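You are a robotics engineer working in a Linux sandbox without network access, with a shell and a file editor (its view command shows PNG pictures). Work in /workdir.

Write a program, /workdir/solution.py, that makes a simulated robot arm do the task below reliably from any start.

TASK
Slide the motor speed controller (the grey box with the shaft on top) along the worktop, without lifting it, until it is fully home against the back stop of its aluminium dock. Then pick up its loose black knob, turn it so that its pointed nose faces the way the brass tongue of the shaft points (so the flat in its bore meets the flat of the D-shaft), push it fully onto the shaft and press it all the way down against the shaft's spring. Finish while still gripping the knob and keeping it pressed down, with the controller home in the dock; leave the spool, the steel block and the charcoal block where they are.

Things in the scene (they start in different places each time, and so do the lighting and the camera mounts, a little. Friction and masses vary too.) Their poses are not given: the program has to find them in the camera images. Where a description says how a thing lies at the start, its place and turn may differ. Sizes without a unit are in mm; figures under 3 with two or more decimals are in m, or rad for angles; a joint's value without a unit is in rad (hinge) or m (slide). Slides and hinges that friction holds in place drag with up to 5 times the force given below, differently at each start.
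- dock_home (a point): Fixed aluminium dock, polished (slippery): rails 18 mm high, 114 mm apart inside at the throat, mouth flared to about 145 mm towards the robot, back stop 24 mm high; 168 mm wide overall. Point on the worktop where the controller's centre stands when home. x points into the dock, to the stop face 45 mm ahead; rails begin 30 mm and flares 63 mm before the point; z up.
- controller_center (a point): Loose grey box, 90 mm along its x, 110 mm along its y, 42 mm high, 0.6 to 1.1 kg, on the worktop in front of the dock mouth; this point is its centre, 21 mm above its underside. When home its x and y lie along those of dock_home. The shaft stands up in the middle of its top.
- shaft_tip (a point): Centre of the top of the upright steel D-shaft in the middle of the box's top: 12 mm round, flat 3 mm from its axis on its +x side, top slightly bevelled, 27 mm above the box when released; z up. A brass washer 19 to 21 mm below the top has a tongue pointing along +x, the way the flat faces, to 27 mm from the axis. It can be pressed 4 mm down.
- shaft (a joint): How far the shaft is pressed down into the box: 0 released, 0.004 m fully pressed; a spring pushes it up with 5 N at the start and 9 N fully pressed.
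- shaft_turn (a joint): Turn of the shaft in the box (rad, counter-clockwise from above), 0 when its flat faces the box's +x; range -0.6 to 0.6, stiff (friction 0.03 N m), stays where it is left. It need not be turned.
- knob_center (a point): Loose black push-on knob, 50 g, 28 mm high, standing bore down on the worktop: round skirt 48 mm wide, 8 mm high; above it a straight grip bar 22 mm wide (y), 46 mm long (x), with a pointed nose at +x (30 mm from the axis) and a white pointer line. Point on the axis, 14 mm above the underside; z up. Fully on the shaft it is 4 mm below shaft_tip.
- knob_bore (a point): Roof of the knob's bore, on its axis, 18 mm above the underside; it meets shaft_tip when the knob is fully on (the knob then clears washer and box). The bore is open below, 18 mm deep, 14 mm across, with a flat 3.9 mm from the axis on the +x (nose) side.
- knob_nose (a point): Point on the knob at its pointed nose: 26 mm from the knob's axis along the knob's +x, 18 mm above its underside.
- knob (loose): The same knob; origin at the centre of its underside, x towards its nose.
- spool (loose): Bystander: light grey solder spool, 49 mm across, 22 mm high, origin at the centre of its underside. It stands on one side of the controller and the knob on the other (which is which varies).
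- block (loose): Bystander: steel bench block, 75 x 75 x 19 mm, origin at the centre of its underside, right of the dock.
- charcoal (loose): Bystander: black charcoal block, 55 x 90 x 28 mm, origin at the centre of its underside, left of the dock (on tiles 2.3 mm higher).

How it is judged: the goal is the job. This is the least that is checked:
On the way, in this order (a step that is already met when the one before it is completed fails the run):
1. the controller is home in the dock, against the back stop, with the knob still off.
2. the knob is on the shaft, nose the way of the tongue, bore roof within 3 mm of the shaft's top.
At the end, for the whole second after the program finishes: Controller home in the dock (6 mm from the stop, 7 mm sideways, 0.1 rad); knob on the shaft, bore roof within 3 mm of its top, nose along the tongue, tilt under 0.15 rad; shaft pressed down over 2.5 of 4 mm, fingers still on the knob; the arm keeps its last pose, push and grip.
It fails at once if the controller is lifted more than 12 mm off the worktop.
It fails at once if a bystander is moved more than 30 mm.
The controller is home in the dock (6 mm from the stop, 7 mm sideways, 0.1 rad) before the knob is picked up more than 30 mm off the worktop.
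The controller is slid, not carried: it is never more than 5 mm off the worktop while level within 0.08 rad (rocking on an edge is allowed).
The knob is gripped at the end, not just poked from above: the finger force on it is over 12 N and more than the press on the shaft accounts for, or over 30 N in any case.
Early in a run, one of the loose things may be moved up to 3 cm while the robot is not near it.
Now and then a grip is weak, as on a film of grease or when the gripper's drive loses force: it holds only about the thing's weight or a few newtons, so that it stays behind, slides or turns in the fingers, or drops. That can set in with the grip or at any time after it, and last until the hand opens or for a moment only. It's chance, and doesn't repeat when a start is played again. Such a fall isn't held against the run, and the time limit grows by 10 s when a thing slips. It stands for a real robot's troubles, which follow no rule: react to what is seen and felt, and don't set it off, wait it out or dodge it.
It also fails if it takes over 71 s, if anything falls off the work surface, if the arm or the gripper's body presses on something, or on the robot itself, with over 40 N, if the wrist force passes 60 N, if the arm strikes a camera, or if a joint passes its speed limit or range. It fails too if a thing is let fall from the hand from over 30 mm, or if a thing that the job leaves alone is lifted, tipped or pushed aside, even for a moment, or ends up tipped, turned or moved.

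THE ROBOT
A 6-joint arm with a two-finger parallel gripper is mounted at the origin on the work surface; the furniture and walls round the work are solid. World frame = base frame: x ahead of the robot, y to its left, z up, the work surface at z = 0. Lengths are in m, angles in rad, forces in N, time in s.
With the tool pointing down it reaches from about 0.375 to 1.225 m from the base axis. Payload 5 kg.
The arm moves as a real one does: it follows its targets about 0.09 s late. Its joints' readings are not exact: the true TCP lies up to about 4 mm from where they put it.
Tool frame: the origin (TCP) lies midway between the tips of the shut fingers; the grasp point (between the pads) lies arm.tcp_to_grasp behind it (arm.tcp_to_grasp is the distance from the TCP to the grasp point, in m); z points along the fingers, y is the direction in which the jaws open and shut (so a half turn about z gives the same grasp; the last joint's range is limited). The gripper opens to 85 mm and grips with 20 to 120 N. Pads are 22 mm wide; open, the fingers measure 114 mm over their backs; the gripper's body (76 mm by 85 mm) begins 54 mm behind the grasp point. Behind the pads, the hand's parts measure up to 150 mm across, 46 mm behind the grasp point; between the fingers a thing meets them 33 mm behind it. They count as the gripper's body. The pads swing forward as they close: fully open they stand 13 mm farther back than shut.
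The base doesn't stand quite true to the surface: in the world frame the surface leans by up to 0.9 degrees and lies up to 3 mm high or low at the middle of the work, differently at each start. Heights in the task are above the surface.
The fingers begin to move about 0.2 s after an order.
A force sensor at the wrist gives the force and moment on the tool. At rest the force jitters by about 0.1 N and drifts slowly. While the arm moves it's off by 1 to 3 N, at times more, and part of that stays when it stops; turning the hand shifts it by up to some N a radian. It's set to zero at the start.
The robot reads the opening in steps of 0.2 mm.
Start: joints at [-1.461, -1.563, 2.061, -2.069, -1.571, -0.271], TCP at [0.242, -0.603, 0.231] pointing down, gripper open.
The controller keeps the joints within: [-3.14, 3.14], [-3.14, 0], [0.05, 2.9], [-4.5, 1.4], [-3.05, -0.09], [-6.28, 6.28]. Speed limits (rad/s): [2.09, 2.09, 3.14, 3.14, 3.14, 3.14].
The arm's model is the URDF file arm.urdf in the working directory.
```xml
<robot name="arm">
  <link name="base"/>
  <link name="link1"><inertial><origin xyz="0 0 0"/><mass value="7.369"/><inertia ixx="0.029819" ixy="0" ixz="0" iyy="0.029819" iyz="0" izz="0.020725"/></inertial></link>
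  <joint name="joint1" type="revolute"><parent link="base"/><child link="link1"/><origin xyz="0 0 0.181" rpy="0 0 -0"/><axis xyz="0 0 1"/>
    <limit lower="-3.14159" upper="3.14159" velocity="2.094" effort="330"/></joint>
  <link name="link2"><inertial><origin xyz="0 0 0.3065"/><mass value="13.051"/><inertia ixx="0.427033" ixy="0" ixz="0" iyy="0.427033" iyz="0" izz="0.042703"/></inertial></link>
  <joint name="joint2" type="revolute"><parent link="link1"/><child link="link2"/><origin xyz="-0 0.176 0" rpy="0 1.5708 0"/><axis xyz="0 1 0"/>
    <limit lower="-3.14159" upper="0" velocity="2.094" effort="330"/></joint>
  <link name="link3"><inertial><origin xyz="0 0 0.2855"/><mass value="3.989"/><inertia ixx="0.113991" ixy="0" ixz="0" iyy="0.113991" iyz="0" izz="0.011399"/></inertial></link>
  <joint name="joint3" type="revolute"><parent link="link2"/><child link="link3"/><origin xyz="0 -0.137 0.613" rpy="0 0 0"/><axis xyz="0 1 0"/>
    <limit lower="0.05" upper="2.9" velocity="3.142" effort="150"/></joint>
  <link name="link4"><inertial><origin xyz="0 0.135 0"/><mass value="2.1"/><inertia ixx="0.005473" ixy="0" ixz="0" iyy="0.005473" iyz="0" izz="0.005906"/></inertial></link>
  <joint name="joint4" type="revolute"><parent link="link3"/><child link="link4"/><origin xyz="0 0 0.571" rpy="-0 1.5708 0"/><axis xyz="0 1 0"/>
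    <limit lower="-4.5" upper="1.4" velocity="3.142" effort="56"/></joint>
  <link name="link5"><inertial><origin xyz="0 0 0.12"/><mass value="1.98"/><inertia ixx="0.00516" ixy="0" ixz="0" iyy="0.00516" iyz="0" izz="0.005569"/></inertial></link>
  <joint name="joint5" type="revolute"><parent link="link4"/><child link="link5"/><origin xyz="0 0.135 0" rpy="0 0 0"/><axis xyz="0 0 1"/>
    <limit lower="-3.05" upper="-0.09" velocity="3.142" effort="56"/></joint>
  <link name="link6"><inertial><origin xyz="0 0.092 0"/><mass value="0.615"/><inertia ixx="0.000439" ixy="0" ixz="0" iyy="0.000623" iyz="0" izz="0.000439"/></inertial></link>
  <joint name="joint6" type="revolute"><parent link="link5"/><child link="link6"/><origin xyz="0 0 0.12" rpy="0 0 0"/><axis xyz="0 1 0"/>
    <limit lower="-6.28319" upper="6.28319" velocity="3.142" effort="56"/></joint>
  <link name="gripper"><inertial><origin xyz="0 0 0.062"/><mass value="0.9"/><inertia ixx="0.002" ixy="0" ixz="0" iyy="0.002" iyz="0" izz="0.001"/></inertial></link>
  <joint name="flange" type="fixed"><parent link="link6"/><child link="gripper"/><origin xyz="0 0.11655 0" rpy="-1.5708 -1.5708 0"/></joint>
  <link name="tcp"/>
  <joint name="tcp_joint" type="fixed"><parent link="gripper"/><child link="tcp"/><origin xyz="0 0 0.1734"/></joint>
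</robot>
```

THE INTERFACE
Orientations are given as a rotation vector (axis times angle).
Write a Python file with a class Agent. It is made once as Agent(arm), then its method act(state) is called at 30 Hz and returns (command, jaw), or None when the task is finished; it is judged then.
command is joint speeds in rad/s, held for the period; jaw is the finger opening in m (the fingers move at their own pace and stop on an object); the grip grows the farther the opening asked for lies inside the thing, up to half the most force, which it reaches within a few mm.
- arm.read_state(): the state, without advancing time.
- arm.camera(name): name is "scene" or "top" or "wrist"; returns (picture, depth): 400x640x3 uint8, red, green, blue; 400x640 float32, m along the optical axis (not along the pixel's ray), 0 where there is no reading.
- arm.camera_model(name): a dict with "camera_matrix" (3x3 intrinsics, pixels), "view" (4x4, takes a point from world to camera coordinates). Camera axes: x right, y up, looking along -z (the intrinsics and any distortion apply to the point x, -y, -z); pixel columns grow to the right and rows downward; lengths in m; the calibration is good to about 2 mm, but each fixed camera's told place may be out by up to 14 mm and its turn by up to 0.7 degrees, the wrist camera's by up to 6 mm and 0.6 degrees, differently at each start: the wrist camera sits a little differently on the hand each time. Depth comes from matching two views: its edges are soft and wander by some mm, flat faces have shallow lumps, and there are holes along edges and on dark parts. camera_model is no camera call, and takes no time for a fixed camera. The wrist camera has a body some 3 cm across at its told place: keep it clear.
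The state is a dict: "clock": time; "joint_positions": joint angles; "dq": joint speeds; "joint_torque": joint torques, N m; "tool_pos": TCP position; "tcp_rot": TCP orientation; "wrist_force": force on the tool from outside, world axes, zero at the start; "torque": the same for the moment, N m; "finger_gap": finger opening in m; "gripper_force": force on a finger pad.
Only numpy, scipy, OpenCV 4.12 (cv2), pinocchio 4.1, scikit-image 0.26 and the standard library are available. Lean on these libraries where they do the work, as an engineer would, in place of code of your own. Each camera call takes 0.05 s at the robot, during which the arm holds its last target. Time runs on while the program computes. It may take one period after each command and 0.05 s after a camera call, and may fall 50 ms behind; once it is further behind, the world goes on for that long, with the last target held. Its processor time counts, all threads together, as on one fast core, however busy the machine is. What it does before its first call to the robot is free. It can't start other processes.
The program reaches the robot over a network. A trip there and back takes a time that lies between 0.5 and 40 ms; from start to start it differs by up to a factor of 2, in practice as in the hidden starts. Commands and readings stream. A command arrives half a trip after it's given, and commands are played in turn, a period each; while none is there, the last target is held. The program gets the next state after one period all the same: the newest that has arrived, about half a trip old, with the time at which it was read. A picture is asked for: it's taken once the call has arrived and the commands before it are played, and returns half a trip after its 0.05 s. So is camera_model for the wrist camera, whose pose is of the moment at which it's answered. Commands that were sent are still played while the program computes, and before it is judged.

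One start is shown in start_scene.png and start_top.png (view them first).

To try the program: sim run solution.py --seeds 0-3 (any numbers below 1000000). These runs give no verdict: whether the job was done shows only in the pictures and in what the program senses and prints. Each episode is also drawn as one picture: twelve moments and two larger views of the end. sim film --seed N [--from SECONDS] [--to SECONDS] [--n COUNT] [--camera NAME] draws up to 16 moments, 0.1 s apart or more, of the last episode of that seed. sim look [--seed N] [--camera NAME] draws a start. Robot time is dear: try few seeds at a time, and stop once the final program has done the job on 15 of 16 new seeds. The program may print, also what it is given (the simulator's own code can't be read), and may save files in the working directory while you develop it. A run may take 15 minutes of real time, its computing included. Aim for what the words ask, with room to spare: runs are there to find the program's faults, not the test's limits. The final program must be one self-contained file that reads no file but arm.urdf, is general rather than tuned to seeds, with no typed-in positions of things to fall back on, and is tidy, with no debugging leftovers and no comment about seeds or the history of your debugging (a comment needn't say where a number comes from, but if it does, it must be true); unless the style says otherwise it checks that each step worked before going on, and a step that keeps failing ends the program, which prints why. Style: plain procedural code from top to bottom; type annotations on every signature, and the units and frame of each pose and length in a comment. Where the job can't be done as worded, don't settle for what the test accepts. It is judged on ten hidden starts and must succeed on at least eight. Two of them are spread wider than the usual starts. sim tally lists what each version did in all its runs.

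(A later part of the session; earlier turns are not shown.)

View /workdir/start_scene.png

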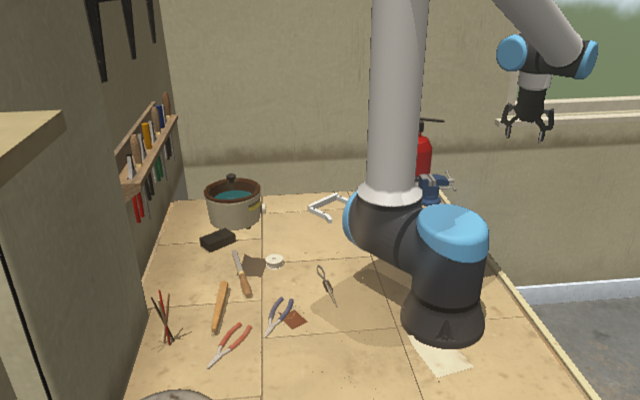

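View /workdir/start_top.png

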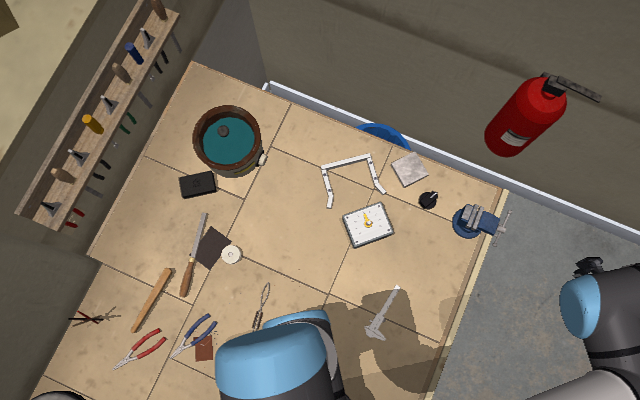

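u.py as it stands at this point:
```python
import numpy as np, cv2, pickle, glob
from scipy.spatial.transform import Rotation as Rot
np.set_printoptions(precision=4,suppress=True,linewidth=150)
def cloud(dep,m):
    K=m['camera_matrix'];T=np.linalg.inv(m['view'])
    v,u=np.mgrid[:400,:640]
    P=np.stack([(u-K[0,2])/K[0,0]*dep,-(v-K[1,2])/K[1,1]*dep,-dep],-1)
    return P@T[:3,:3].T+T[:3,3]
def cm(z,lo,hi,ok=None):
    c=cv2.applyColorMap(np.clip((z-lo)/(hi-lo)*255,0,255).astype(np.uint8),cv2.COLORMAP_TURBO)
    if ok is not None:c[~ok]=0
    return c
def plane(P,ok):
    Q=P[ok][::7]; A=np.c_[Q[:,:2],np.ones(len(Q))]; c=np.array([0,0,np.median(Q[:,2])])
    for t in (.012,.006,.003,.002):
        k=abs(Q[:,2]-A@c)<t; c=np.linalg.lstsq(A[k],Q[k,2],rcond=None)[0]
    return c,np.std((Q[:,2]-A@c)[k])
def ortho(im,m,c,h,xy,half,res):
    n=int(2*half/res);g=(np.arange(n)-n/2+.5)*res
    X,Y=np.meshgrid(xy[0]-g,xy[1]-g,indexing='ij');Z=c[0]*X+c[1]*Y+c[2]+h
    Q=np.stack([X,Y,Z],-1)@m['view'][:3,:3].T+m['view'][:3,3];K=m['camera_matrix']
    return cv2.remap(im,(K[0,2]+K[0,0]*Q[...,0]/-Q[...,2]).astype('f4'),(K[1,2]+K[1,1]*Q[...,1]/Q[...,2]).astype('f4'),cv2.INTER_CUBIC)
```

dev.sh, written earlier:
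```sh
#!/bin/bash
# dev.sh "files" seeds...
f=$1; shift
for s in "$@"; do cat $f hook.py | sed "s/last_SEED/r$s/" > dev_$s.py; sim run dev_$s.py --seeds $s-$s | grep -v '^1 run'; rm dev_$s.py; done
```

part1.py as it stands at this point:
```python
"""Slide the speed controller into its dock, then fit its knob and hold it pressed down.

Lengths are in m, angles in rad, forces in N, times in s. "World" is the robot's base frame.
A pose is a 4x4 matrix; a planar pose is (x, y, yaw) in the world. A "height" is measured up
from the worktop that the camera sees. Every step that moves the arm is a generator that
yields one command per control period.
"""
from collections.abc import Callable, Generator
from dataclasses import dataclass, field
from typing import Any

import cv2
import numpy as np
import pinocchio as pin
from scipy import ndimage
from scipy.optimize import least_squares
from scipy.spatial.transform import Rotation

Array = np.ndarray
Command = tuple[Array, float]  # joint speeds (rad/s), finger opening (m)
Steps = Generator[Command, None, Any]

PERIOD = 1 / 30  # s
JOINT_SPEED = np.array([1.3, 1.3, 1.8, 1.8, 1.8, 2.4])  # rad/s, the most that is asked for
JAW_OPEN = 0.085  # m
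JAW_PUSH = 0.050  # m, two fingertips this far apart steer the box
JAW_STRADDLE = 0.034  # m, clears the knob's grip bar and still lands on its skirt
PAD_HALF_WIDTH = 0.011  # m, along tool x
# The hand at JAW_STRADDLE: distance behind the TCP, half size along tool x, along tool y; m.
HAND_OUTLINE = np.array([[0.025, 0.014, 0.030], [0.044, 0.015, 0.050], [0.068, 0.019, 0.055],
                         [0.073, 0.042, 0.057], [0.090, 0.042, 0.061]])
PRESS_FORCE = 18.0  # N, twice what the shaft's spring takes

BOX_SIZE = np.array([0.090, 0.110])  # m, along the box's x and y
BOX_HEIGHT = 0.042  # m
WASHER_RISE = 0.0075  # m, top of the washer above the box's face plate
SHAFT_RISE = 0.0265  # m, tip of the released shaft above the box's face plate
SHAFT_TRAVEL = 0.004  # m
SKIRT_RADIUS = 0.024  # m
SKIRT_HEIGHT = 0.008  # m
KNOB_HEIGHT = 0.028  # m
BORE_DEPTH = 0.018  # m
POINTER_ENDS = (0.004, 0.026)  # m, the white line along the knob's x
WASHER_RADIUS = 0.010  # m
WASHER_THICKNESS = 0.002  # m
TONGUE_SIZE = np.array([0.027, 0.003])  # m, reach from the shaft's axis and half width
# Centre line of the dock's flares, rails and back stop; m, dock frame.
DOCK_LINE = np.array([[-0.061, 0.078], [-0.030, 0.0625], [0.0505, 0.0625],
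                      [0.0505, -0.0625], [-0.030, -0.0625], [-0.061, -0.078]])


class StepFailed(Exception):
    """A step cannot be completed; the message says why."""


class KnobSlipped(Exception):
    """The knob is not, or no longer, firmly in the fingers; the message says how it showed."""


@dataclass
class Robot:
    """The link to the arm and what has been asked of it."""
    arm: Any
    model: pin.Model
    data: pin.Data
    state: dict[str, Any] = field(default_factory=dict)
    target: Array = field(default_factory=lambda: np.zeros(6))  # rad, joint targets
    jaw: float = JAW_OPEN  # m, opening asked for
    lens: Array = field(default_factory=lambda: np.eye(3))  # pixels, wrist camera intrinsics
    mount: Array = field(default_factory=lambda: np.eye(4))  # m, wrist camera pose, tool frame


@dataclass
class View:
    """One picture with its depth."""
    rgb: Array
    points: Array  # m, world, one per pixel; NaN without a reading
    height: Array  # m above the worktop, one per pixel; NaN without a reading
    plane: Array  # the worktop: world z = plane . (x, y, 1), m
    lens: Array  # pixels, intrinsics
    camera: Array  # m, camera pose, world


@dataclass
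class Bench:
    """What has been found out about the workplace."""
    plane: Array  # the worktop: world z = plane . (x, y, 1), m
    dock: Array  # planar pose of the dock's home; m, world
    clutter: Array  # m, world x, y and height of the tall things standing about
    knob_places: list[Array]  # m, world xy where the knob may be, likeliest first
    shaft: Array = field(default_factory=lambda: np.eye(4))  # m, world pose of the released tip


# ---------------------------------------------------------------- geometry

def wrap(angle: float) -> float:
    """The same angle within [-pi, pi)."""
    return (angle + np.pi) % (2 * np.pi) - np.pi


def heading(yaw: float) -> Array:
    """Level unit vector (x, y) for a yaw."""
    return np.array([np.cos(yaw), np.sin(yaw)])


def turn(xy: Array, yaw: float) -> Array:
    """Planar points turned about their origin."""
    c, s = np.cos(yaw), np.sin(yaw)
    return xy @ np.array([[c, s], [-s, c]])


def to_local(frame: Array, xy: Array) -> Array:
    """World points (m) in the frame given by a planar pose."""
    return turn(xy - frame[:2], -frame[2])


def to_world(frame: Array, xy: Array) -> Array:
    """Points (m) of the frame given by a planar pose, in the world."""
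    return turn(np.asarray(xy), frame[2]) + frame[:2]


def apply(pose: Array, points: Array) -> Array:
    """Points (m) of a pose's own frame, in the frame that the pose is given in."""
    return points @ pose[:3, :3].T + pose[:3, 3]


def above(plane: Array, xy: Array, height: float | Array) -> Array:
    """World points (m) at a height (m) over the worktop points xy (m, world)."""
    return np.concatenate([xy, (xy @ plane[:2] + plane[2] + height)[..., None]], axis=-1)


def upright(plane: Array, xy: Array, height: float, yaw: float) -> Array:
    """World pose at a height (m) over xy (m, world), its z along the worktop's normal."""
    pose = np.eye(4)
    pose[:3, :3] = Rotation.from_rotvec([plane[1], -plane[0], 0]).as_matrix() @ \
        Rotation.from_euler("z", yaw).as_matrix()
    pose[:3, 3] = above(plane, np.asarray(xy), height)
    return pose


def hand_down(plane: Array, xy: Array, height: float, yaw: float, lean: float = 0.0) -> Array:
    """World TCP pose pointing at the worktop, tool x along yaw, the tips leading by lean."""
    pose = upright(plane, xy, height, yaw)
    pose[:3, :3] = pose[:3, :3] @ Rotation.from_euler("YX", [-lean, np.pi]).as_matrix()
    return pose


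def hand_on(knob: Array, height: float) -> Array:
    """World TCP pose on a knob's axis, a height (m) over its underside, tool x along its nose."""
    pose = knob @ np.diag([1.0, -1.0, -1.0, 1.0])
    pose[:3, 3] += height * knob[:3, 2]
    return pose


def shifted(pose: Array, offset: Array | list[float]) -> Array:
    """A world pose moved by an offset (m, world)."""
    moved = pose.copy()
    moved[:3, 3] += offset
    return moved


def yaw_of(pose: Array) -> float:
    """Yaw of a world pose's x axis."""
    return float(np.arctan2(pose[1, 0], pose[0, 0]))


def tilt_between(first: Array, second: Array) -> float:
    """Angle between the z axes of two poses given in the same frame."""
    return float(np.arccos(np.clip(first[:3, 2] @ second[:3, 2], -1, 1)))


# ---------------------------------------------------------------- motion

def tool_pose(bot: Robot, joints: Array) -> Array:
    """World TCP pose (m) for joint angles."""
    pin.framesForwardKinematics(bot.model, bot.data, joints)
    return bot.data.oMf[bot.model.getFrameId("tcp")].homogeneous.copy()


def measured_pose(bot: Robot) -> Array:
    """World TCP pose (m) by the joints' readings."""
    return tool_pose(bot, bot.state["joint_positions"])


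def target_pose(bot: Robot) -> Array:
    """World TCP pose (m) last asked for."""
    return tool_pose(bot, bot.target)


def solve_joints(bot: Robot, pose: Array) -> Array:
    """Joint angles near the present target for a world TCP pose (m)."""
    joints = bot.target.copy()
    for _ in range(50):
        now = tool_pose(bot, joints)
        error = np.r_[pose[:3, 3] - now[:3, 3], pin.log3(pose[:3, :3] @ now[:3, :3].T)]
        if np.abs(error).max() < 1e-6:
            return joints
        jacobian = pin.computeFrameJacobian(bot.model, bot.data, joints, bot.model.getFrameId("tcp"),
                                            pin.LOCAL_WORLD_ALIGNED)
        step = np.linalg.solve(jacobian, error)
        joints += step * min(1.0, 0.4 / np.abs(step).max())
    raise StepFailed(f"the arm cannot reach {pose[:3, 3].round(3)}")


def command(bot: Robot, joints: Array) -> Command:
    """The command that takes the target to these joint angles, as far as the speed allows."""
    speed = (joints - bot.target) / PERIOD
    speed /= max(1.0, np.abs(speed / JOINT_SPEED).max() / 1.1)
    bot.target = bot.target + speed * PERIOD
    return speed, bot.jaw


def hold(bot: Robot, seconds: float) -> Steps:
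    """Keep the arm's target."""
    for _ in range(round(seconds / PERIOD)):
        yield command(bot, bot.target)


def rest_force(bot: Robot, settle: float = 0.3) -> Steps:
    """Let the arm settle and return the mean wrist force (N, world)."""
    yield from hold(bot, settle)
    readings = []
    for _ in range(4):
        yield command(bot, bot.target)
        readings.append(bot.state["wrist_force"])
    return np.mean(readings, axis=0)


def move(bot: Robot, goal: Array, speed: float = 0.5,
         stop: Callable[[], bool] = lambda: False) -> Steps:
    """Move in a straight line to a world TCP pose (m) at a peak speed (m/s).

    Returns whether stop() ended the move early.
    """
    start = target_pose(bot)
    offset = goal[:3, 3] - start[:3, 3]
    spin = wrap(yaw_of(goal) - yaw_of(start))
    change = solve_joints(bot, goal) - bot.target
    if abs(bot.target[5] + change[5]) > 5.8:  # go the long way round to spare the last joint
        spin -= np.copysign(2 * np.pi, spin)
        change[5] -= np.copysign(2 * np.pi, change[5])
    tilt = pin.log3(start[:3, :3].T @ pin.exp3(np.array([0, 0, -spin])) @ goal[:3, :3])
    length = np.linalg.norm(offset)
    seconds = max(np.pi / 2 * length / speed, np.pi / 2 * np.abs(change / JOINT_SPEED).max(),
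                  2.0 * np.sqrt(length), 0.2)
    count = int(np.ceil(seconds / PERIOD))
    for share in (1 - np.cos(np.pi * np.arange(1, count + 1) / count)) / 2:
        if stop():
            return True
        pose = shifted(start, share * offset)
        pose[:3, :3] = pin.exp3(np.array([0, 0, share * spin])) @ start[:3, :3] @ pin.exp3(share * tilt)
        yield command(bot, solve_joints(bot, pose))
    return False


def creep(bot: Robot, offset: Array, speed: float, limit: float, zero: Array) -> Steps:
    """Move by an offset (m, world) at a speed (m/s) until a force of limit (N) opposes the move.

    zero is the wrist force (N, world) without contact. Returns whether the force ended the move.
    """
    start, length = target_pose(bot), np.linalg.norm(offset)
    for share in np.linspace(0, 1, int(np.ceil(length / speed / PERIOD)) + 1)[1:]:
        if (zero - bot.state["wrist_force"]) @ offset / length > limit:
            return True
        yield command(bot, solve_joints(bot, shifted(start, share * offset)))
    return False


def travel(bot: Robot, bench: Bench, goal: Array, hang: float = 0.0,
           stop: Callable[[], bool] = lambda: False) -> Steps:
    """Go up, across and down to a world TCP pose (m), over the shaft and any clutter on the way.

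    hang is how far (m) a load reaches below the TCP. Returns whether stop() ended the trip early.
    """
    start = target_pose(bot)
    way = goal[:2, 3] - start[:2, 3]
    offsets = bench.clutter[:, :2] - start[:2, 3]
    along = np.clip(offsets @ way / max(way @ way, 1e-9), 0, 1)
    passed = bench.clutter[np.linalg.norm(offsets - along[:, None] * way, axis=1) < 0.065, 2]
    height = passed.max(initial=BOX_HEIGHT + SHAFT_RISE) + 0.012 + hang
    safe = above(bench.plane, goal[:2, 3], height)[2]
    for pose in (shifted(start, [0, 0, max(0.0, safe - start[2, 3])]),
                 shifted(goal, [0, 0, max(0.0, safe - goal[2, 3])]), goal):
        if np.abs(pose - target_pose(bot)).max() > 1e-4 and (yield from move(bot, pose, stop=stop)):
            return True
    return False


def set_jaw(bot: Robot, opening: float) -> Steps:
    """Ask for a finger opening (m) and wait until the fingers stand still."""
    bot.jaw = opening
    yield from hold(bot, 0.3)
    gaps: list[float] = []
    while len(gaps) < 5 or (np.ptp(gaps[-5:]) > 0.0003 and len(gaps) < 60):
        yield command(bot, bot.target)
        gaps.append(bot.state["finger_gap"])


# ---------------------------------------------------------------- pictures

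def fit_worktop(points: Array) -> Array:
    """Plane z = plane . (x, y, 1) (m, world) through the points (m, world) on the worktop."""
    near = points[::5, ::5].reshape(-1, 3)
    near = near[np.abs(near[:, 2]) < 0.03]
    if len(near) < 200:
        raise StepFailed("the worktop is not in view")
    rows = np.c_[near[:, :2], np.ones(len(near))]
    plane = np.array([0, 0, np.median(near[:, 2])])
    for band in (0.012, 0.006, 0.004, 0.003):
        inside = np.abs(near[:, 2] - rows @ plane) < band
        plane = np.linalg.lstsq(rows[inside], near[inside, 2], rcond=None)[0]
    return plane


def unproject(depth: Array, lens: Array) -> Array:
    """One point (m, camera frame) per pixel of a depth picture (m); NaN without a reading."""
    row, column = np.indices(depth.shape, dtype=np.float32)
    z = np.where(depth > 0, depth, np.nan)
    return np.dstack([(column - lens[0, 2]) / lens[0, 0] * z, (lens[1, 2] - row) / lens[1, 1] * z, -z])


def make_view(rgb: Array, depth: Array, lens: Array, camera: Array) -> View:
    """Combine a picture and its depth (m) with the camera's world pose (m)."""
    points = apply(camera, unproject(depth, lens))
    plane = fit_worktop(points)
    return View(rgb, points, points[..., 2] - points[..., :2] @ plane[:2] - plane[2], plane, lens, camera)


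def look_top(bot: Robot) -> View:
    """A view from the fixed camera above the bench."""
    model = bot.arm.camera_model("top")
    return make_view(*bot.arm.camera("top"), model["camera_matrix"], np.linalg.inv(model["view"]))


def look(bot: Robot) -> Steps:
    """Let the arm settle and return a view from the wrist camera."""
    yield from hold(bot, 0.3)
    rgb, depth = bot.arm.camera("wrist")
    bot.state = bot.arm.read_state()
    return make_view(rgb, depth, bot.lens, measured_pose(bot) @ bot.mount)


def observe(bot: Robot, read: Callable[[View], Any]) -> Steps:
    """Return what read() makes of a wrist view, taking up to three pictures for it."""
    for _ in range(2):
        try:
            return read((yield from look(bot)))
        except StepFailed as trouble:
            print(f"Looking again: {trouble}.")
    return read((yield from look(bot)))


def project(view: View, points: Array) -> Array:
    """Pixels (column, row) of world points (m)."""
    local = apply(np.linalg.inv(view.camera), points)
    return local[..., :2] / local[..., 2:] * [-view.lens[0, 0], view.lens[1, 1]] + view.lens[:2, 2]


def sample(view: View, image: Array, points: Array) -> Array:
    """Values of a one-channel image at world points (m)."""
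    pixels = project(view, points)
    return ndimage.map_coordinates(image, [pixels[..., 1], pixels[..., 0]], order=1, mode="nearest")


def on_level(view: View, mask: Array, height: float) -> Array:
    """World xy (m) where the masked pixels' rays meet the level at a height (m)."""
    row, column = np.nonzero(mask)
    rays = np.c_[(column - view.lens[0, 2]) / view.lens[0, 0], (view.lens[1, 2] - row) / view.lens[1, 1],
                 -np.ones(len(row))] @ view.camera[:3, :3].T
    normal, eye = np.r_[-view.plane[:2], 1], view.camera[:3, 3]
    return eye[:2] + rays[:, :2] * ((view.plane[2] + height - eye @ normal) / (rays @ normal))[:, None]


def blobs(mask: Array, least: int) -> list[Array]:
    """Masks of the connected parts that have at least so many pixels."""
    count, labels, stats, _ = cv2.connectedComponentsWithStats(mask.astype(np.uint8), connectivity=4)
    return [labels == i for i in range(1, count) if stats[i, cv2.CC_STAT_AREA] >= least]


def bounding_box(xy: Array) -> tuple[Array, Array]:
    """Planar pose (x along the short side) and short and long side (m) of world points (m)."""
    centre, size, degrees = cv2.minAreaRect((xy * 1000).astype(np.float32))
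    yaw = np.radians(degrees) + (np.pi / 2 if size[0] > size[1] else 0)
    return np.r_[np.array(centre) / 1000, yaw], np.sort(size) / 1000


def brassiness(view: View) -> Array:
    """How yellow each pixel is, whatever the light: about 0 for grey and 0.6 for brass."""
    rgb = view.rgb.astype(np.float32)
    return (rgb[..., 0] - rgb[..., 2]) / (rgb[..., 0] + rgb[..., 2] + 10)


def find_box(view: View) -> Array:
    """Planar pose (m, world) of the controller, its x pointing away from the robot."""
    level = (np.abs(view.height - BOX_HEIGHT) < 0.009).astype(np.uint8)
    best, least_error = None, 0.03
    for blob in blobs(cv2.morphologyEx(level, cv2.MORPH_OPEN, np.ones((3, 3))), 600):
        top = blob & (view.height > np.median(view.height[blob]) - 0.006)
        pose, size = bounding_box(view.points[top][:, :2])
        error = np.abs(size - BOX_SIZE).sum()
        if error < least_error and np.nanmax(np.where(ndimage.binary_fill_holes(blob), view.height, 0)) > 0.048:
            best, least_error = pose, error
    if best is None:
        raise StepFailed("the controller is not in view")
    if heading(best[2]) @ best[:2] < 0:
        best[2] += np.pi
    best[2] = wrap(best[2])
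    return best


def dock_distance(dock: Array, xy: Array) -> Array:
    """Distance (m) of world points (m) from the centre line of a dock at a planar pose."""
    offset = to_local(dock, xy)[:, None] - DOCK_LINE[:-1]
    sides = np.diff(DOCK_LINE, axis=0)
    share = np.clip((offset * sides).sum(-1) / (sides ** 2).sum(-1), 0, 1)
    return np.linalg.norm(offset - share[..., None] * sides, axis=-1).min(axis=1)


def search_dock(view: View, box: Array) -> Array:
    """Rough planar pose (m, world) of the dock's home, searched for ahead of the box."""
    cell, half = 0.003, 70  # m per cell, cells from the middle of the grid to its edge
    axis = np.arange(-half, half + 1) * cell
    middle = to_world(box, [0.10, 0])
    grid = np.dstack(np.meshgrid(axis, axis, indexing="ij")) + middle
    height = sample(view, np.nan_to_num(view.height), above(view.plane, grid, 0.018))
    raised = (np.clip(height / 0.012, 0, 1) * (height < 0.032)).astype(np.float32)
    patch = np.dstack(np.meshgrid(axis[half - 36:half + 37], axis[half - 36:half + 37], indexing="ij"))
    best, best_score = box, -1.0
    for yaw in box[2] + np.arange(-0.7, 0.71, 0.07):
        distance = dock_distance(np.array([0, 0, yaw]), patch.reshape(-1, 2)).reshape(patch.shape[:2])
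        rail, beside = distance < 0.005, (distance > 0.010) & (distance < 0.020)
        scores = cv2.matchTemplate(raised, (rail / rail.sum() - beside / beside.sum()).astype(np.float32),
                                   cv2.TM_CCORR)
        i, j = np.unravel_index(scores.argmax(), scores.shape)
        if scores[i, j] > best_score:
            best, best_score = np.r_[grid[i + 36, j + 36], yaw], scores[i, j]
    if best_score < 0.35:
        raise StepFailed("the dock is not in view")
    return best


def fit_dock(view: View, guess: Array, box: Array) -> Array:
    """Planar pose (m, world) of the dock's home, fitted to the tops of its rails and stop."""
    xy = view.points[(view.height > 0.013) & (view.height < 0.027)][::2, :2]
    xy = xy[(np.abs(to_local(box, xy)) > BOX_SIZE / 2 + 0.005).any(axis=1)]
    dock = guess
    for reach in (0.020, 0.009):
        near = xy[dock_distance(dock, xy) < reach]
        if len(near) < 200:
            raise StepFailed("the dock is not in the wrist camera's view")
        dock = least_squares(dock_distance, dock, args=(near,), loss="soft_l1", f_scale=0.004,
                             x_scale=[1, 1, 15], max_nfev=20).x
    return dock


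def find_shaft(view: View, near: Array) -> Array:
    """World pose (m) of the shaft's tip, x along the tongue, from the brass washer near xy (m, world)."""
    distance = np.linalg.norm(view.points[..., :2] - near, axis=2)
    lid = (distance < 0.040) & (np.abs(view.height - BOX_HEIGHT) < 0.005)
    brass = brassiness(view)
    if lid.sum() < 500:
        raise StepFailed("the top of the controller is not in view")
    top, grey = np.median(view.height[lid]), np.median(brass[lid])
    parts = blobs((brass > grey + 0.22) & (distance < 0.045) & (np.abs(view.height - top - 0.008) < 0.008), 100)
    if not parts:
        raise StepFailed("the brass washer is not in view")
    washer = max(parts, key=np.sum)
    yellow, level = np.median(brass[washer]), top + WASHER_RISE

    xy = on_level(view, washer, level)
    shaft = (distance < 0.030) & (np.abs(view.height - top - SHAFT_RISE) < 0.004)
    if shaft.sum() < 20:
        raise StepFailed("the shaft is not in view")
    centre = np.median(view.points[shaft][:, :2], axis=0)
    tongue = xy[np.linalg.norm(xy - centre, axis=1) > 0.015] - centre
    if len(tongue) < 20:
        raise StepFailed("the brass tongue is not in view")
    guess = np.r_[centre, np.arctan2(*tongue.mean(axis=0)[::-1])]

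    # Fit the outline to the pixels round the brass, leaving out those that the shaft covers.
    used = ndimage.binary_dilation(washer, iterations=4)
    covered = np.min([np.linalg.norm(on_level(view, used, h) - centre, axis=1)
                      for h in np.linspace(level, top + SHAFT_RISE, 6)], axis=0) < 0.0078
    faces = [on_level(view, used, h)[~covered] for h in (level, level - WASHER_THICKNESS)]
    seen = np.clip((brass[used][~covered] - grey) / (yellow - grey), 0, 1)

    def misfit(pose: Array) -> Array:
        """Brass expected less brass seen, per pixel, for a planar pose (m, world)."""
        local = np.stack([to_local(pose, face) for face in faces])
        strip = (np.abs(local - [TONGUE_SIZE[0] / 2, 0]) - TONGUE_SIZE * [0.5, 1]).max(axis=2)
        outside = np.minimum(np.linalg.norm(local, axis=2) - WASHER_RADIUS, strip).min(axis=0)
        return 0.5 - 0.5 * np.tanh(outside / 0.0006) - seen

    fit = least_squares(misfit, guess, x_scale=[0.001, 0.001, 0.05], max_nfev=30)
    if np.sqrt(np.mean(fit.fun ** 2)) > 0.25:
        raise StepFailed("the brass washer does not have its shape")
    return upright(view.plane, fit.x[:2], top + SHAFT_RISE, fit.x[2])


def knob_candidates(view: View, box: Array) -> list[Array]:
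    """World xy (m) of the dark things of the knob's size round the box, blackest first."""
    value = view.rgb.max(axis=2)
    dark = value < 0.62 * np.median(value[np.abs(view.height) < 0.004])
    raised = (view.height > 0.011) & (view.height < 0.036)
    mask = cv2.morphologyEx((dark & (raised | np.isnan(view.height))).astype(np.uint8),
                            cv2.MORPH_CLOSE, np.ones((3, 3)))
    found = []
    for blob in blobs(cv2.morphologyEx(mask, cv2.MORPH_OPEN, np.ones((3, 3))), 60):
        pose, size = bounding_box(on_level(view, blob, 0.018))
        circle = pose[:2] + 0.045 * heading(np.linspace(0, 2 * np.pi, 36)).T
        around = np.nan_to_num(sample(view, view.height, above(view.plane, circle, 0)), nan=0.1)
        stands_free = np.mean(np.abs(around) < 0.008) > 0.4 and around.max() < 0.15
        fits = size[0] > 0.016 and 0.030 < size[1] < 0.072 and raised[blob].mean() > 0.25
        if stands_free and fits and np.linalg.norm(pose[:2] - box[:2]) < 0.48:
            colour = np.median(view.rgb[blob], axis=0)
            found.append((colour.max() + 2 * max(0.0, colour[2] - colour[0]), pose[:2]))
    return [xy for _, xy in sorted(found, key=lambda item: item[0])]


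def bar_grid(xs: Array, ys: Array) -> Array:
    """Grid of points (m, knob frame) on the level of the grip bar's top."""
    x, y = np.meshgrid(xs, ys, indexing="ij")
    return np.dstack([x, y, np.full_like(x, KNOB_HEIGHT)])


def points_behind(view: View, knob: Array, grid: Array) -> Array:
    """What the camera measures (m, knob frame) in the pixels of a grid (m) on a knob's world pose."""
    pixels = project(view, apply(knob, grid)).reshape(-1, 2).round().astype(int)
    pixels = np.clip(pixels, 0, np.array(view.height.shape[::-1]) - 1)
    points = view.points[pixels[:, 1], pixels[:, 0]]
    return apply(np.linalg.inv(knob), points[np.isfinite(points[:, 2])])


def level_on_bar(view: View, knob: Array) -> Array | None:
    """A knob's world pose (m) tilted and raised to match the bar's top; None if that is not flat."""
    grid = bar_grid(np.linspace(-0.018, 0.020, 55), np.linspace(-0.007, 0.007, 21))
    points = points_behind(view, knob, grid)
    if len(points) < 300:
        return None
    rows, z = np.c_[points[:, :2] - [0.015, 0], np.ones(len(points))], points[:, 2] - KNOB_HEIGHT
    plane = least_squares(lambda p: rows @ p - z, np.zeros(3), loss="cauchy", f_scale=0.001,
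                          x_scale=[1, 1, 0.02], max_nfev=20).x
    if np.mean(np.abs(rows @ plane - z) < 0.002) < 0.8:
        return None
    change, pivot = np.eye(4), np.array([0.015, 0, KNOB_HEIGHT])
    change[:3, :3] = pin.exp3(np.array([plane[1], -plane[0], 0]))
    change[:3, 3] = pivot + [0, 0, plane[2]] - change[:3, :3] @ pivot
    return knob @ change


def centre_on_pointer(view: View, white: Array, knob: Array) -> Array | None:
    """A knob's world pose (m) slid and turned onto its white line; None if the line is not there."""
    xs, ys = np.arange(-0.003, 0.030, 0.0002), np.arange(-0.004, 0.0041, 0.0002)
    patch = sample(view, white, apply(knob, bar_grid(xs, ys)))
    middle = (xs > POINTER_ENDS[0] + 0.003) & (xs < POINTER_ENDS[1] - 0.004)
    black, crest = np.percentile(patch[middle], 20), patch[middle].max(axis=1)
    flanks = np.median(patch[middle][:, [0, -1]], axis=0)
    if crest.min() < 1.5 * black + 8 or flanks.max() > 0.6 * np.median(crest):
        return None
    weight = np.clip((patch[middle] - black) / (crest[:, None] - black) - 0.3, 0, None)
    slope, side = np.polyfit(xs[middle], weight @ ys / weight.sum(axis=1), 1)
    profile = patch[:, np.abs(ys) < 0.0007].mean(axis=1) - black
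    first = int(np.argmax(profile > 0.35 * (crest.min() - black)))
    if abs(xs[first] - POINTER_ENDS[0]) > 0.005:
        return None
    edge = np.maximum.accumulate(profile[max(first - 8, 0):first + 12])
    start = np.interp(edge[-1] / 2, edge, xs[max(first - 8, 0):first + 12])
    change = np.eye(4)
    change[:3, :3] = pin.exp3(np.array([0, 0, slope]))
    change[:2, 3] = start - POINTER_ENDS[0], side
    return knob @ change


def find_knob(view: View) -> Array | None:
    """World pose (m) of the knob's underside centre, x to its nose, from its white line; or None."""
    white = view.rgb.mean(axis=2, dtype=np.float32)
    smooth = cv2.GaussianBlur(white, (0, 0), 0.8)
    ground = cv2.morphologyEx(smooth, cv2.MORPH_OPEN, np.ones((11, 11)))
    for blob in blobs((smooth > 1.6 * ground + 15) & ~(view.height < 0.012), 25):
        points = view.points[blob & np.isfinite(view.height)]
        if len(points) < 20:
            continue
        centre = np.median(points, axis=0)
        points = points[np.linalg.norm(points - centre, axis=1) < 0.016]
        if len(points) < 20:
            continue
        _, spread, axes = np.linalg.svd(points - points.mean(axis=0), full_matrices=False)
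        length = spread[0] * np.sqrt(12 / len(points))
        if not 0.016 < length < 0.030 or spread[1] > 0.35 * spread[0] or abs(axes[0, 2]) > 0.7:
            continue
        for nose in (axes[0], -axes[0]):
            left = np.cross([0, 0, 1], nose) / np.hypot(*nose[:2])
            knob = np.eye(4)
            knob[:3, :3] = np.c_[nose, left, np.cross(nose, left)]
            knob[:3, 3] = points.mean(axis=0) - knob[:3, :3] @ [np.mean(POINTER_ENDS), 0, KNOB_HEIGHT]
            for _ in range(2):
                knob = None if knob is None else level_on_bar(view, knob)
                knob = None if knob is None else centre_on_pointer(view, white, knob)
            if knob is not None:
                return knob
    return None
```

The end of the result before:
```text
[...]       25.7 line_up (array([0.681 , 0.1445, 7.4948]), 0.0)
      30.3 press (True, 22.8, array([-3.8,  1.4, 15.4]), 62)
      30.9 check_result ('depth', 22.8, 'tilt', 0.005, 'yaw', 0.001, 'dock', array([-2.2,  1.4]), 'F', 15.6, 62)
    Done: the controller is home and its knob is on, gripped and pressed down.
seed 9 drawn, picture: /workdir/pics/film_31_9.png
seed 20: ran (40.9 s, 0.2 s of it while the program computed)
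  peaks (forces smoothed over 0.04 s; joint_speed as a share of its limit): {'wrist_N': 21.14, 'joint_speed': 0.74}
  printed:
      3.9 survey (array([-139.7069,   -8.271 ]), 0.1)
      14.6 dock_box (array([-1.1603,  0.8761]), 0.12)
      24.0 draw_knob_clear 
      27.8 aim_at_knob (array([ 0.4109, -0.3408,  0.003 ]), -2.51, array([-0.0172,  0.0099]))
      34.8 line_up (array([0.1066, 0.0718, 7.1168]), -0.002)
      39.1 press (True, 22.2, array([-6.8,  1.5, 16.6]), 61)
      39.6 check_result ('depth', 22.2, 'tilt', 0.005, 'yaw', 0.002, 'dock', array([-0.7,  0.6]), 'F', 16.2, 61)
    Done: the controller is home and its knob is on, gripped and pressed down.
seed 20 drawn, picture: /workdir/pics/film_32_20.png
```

```bash
cd /workdir; cat > a5.py <<'E'
import sys
from part1 import *
import pickle
from u import ortho
np.set_printoptions(precision=1,suppress=True,linewidth=150)
o=[]
for s in map(int,sys.argv[1:]):
    V,S,TR=pickle.load(open(f'd/r{s}.pkl','rb'))
    t=np.array([x[0]['clock'] for x in S]);k=np.where(t>V[-2][5]+.55)[0];f0=S[k[0]][0]['wrist_force'];R=V[-1][4][:3,:3]
    print(s,[(round(1e3*(S[k[0]][0]['tool_pos'][2]-S[i][0]['tool_pos'][2]))-4,*((S[i][0]['wrist_force']-f0)@R).round(1).tolist()) for i in k[::6]])
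    v=make_view(*V[2][:4]);b=find_box(v);sh=find_shaft(v,b[:2])
    c=ortho(v.rgb[...,::-1].copy(),dict(view=np.linalg.inv(v.camera),camera_matrix=v.lens),v.plane,.0217,sh[:2,3],.1,.0004);o.append(c)
cv2.imwrite('pics/m.png',np.hstack(o))
E
python3 a5.py 0 9 20; sim film --seed 20 --from 15 --to 30 --n 12 --camera wrist
```

View /workdir/pics/m.png

```text
0 [(-4, 0.0, 0.0, 0.0), (-3, 0.1, -0.0, 0.1), (-1, 0.6, 0.4, -0.1), (1, 0.4, 0.0, 0.0), (3, 0.2, 0.1, 0.2), (5, -0.0, 0.3, -0.7), (7, -0.2, 1.0, -0.6), (9, -0.0, 1.3, 0.1), (12, -0.5, 1.5, -0.4), (14, -0.9, 0.9, -0.4), (16, -0.9, 2.0, -0.2), (18, -1.3, 1.8, -1.0), (19, -3.4, 2.2, -5.2), (20, -4.0, 2.1, -5.7), (20, -4.0, 2.3, -6.2), (20, -4.5, 2.0, -6.8), (21, -4.8, 2.5, -7.0), (21, -5.0, 2.3, -7.8), (22, -5.2, 2.3, -8.5), (22, -7.3, 2.9, -12.8), (22, -9.0, 2.9, -16.4), (22, -8.5, 2.5, -15.5), (22, -8.3, 2.6, -15.2)]
9 [(-4, 0.0, 0.0, 0.0), (-3, 0.3, 0.1, 0.2), (-1, 0.7, 0.1, -0.1), (1, 0.7, 0.2, 0.1), (3, 0.9, -0.3, -0.0), (5, 0.5, 0.7, -0.1), (7, 0.4, 0.3, -0.2), (9, 0.8, 0.4, -0.1), (11, 0.6, 0.0, 0.0), (13, 0.4, -0.2, 0.4), (15, -0.1, 0.2, 0.1), (17, 0.3, -0.1, 0.2), (19, -0.4, -1.1, -5.1), (20, -0.3, -0.9, -5.7), (20, -0.7, -1.0, -6.2), (21, -0.4, -0.8, -6.3), (21, -0.6, -1.0, -7.0), (22, -1.1, -1.0, -7.5), (22, -1.3, -1.4, -8.1), (23, -1.4, -1.6, -9.2), (23, -1.3, -2.2, -14.3), (23, -2.2, -2.9, -15.3), (23, -2.2, -3.1, -15.7), (23, -2.6, -3.2, -15.4)]
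20 [(-4, 0.0, 0.0, 0.0), (-3, 0.3, 0.2, -0.1), (-1, 0.0, -0.0, 0.2), (1, 0.8, 0.1, 0.4), (3, 0.2, 0.1, -0.1), (5, 0.3, 0.2, 0.4), (7, 0.6, -0.0, -0.0), (9, 0.4, 0.3, 0.1), (11, -0.2, 0.1, 0.2), (13, 0.2, -0.2, -0.2), (15, 0.5, -0.3, -0.2), (17, 0.4, 0.1, -0.2), (19, -0.9, -0.8, -5.2), (19, -0.8, -0.7, -5.9), (20, -1.2, -0.9, -6.2), (20, -1.0, -0.9, -6.9), (21, -1.2, -0.9, -7.3), (21, -1.3, -1.0, -7.6), (22, -1.9, -1.0, -8.3), (22, -3.6, -1.3, -12.9), (22, -6.3, -2.3, -16.5), (22, -5.9, -2.0, -16.3), (22, -6.2, -2.1, -16.2)]
picture: /workdir/pics/part_0_20.png
```

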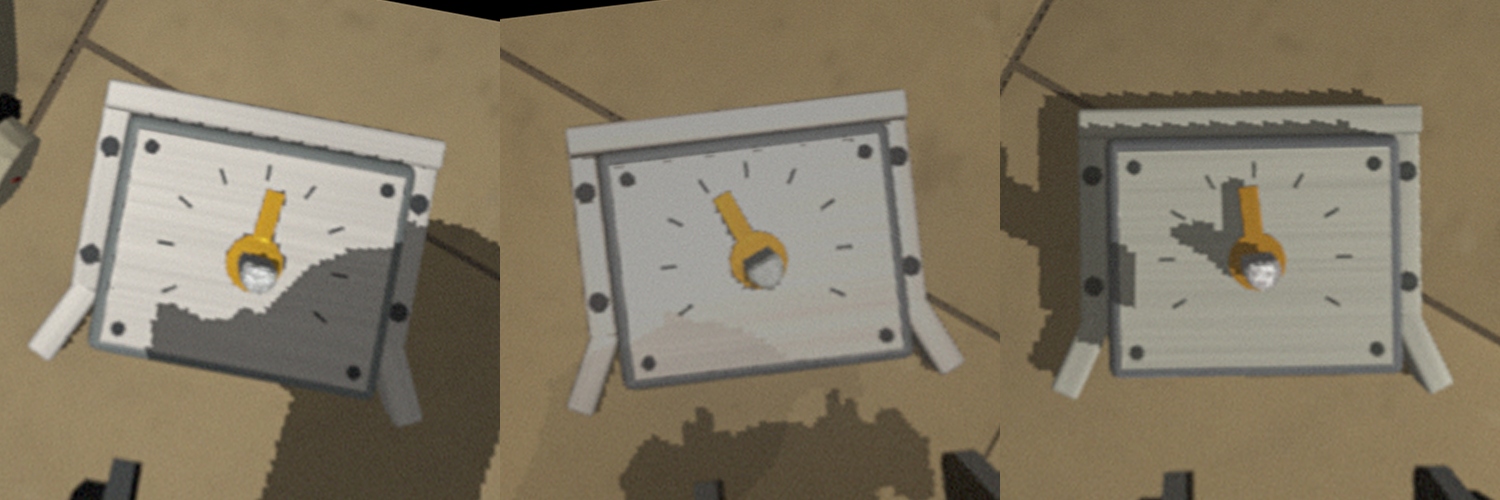

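View /workdir/pics/part_0_20.png

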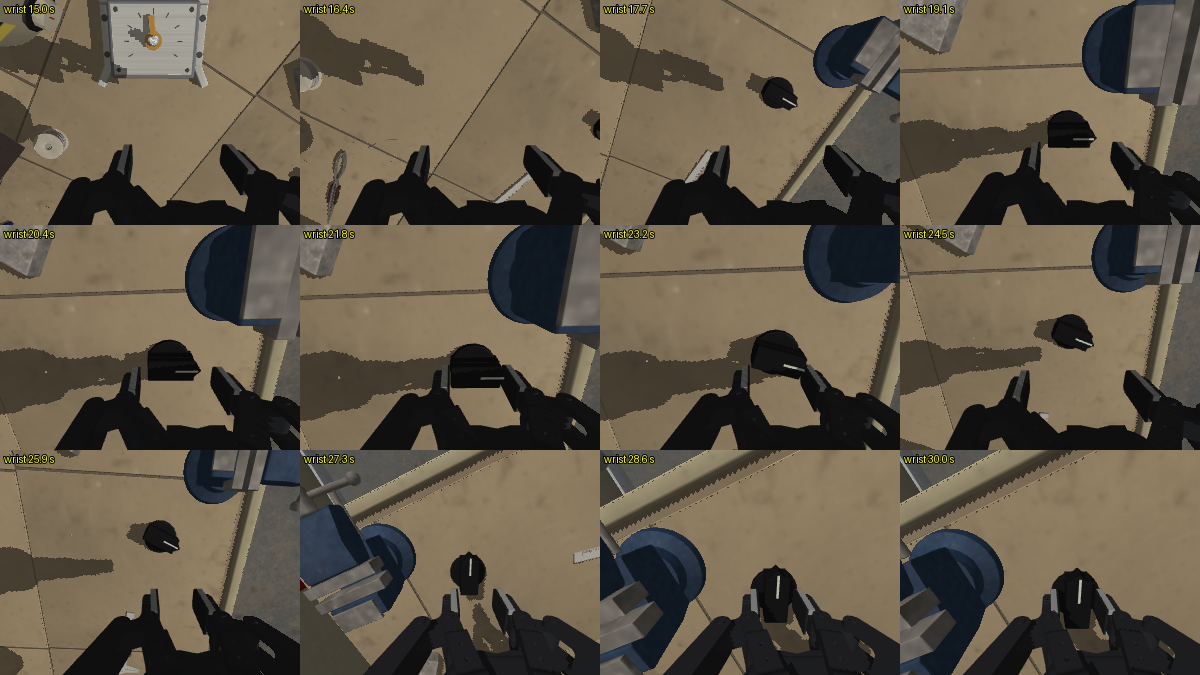

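```bash
cd /workdir; python3 - <<'E'
s=open('part1.py').read()
s=s.replace('''[[-0.061, 0.078], [-0.030, 0.0625], [0.0505, 0.0625],
                      [0.0505, -0.0625], [-0.030, -0.0625], [-0.061, -0.078]]''','''[[-0.060, 0.078], [-0.029, 0.0625], [0.0515, 0.0625],
                      [0.0515, -0.0625], [-0.029, -0.0625], [-0.060, -0.078]]''')
open('part1.py','w').write(s)
E
time ./dev.sh "part1.py part2.py trace.py" 14 17 23 12 2 8 15 21
```

```text
seed 14: ran (33.04 s, 0.17 s of it while the program computed)
  peaks (forces smoothed over 0.04 s; joint_speed as a share of its limit): {'wrist_N': 18.23, 'joint_speed': 0.75}
  printed:
      4.0 survey (array([-127.4752,    4.3658]), -0.04)
      14.3 dock_box (array([-0.4699,  1.3728]), -0.46)
      18.9 aim_at_knob (array([ 0.5813, -0.4213,  0.0021]), 2.79, array([-0.0051,  0.0105]))
      26.9 line_up (array([-0.198 , -0.0011,  7.4468]), 0.002)
      31.3 press (True, 23.2, array([-7. ,  2.6, 16.8]), 62)
      31.7 check_result ('depth', 23.2, 'tilt', 0.017, 'yaw', 0.003, 'dock', array([0.1, 1.4]), 'F', 16.6, 62)
    Done: the controller is home and its knob is on, gripped and pressed down.
seed 14 drawn, picture: /workdir/pics/film_33_14.png
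seed 17: ran (30.73 s, 0.15 s of it while the program computed)
  peaks (forces smoothed over 0.04 s; joint_speed as a share of its limit): {'wrist_N': 18.11, 'joint_speed': 0.66}
  printed:
      3.9 survey (array([-140.4589,   -2.986 ]), 0.02)
      14.7 dock_box (array([-0.109 ,  0.3845]), 0.32)
      17.4 aim_at_knob (array([0.4217, 0.1514, 0.0062]), 0.56, array([-0.0103, -0.0103]))
      24.6 line_up (array([0.0437, 0.0147, 4.8164]), 0.007)
      29.0 press (True, 22.9, array([-6.8,  3.4, 16.8]), 61)
      29.4 check_result ('depth', 22.9, 'tilt', 0.006, 'yaw', 0.001, 'dock', array([0.3, 0.7]), 'F', 17.1, 61)
    Done: the controller is home and its knob is on, gripped and pressed down.
seed 17 drawn, picture: /workdir/pics/film_34_17.png
seed 23: ran (28.95 s, 0.12 s of it while the program computed)
  peaks (forces smoothed over 0.04 s; joint_speed as a share of its limit): {'wrist_N': 18.08, 'joint_speed': 0.46}
  printed:
      2.5 survey (array([-132.9106,    7.1044]), -0.07)
      13.3 dock_box (array([0.0383, 0.7747]), -0.48)
      15.7 aim_at_knob (array([0.5357, 0.0522, 0.0068]), 0.2, array([-0.0047,  0.0116]))
      22.6 line_up (array([0.2951, 0.1205, 3.0889]), 0.002)
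      27.2 press (True, 23.0, array([-3.2,  1.9, 15.6]), 60)
      27.6 check_result ('depth', 22.9, 'tilt', 0.004, 'yaw', 0.002, 'dock', array([0.7, 1. ]), 'F', 15.9, 60)
    Done: the controller is home and its knob is on, gripped and pressed down.
seed 23 drawn, picture: /workdir/pics/film_35_23.png
seed 12: ran (31.8 s, 0.17 s of it while the program computed)
  peaks (forces smoothed over 0.04 s; joint_speed as a share of its limit): {'wrist_N': 19.37, 'joint_speed': 0.75}
  printed:
      3.9 survey (array([-138.2425,   -6.1877]), -0.07)
      14.7 dock_box (array([-0.374 ,  1.2011]), 0.44)
      17.9 aim_at_knob (array([0.5514, 0.1232, 0.0024]), -1.83, array([-0.0173,  0.0082]))
      25.6 line_up (array([-0.2186,  0.07  ,  5.1855]), 0.001)
      30.0 press (True, 22.7, array([-5.8,  2.5, 16.5]), 61)
      30.5 check_result ('depth', 22.6, 'tilt', 0.018, 'yaw', -0.002, 'dock', array([-0.3,  1.2]), 'F', 16.6, 61)
    Done: the controller is home and its knob is on, gripped and pressed down.
seed 12 drawn, picture: /workdir/pics/film_36_12.png
seed 2: ran (31.48 s, 0.12 s of it while the program computed)
  peaks (forces smoothed over 0.04 s; joint_speed as a share of its limit): {'wrist_N': 16.87, 'joint_speed': 0.75}
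  printed:
      4.7 survey (array([-135.0511,    3.9019]), -0.09)
      15.1 dock_box (array([-1.1223,  0.773 ]), 0.42)
      18.6 aim_at_knob (array([ 0.501 , -0.2686, -0.0052]), 1.83, array([-0.0085, -0.0127]))
      25.2 line_up (array([0.0128, 0.2005, 9.6133]), -0.003)
      29.7 press (True, 22.6, array([-7.3,  1.5, 15.6]), 60)
      30.2 check_result ('depth', 22.6, 'tilt', 0.004, 'yaw', 0.002, 'dock', array([-0.8,  1.2]), 'F', 15.8, 61)
    Done: the controller is home and its knob is on, gripped and pressed down.
seed 2 drawn, picture: /workdir/pics/film_37_2.png
seed 8: ran (28.08 s, 0.17 s of it while the program computed)
  peaks (forces smoothed over 0.04 s; joint_speed as a share of its limit): {'wrist_N': 19.91, 'joint_speed': 0.41}
  printed:
      2.3 survey (array([-129.3077,   -2.2785]), -0.03)
      12.9 dock_box (array([0.0387, 1.9582]), -0.31)
      15.4 aim_at_knob (array([ 0.5035, -0.289 , -0.    ]), -0.06, array([0.0036, 0.0087]))
      21.9 line_up (array([-0.06  ,  0.2224,  7.4547]), 0.004)
      26.3 press (True, 22.8, array([-5.6,  2.9, 16.4]), 61)
      26.8 check_result ('depth', 22.7, 'tilt', 0.01, 'yaw', -0.0, 'dock', array([0.2, 2.4]), 'F', 16.4, 61)
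    Done: the controller is home and its knob is on, gripped and pressed down.
seed 8 drawn, picture: /workdir/pics/film_38_8.png
seed 15: ran (65.9 s, 0.13 s of it while the program computed)
  peaks (forces smoothed over 0.04 s; joint_speed as a share of its limit): {'wrist_N': 22.73, 'joint_speed': 0.74}
  printed:
      4.0 survey (array([-141.1248,   -5.6685]), -0.07)
      15.2 dock_box (array([0.9739, 0.4444]), 0.07)
      18.3 aim_at_knob (array([0.3822, 0.2466, 0.0063]), 1.17, array([ 0.0016, -0.0077]))
    Taking a fresh grip on the knob: it has shifted in the fingers.
      25.1 let_go 
      28.2 aim_at_knob (array([0.3825, 0.2467, 0.0064]), 1.17, array([ 0.0016, -0.0075]))
    Taking a fresh grip on the knob: it has shifted in the fingers.
      34.9 let_go 
      38.0 aim_at_knob (array([0.3826, 0.2467, 0.0063]), 1.17, array([ 0.0017, -0.0075]))
    Taking a fresh grip on the knob: it has shifted in the fingers.
      44.7 let_go 
      47.9 aim_at_knob (array([0.3824, 0.2463, 0.0064]), 1.16, array([ 0.0015, -0.007 ]))
    Taking a fresh grip on the knob: it has shifted in the fingers.
      54.6 let_go 
      57.8 aim_at_knob (array([0.3825, 0.2466, 0.0065]), 1.16, array([ 0.0013, -0.0075]))
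    Taking a fresh grip on the knob: it has shifted in the fingers.
      64.6 let_go 
    Giving up: the knob keeps slipping.
seed 15 drawn, picture: /workdir/pics/film_39_15.png
seed 21: ran (29.9 s, 0.24 s of it while the program computed)
  peaks (forces smoothed over 0.04 s; joint_speed as a share of its limit): {'wrist_N': 17.98, 'joint_speed': 0.72}
  printed:
      3.8 survey (array([-133.9469,    9.7822]), -0.09)
      14.2 dock_box (array([-0.5276,  1.5622]), -0.02)
      17.1 aim_at_knob (array([ 0.6385, -0.3034,  0.0013]), 0.89, array([0.0046, 0.0098]))
      23.7 line_up (array([-0.055 ,  0.2533,  7.4354]), -0.003)
      28.1 press (True, 22.8, array([-6. ,  1.7, 16.1]), 62)
      28.6 check_result ('depth', 22.8, 'tilt', 0.015, 'yaw', -0.001, 'dock', array([-0.6,  1.8]), 'F', 16.2, 62)
    Done: the controller is home and its knob is on, gripped and pressed down.
seed 21 drawn, picture: /workdir/pics/film_40_21.png

real	4m44.896s
user	0m0.231s
sys	0m0.081s
```

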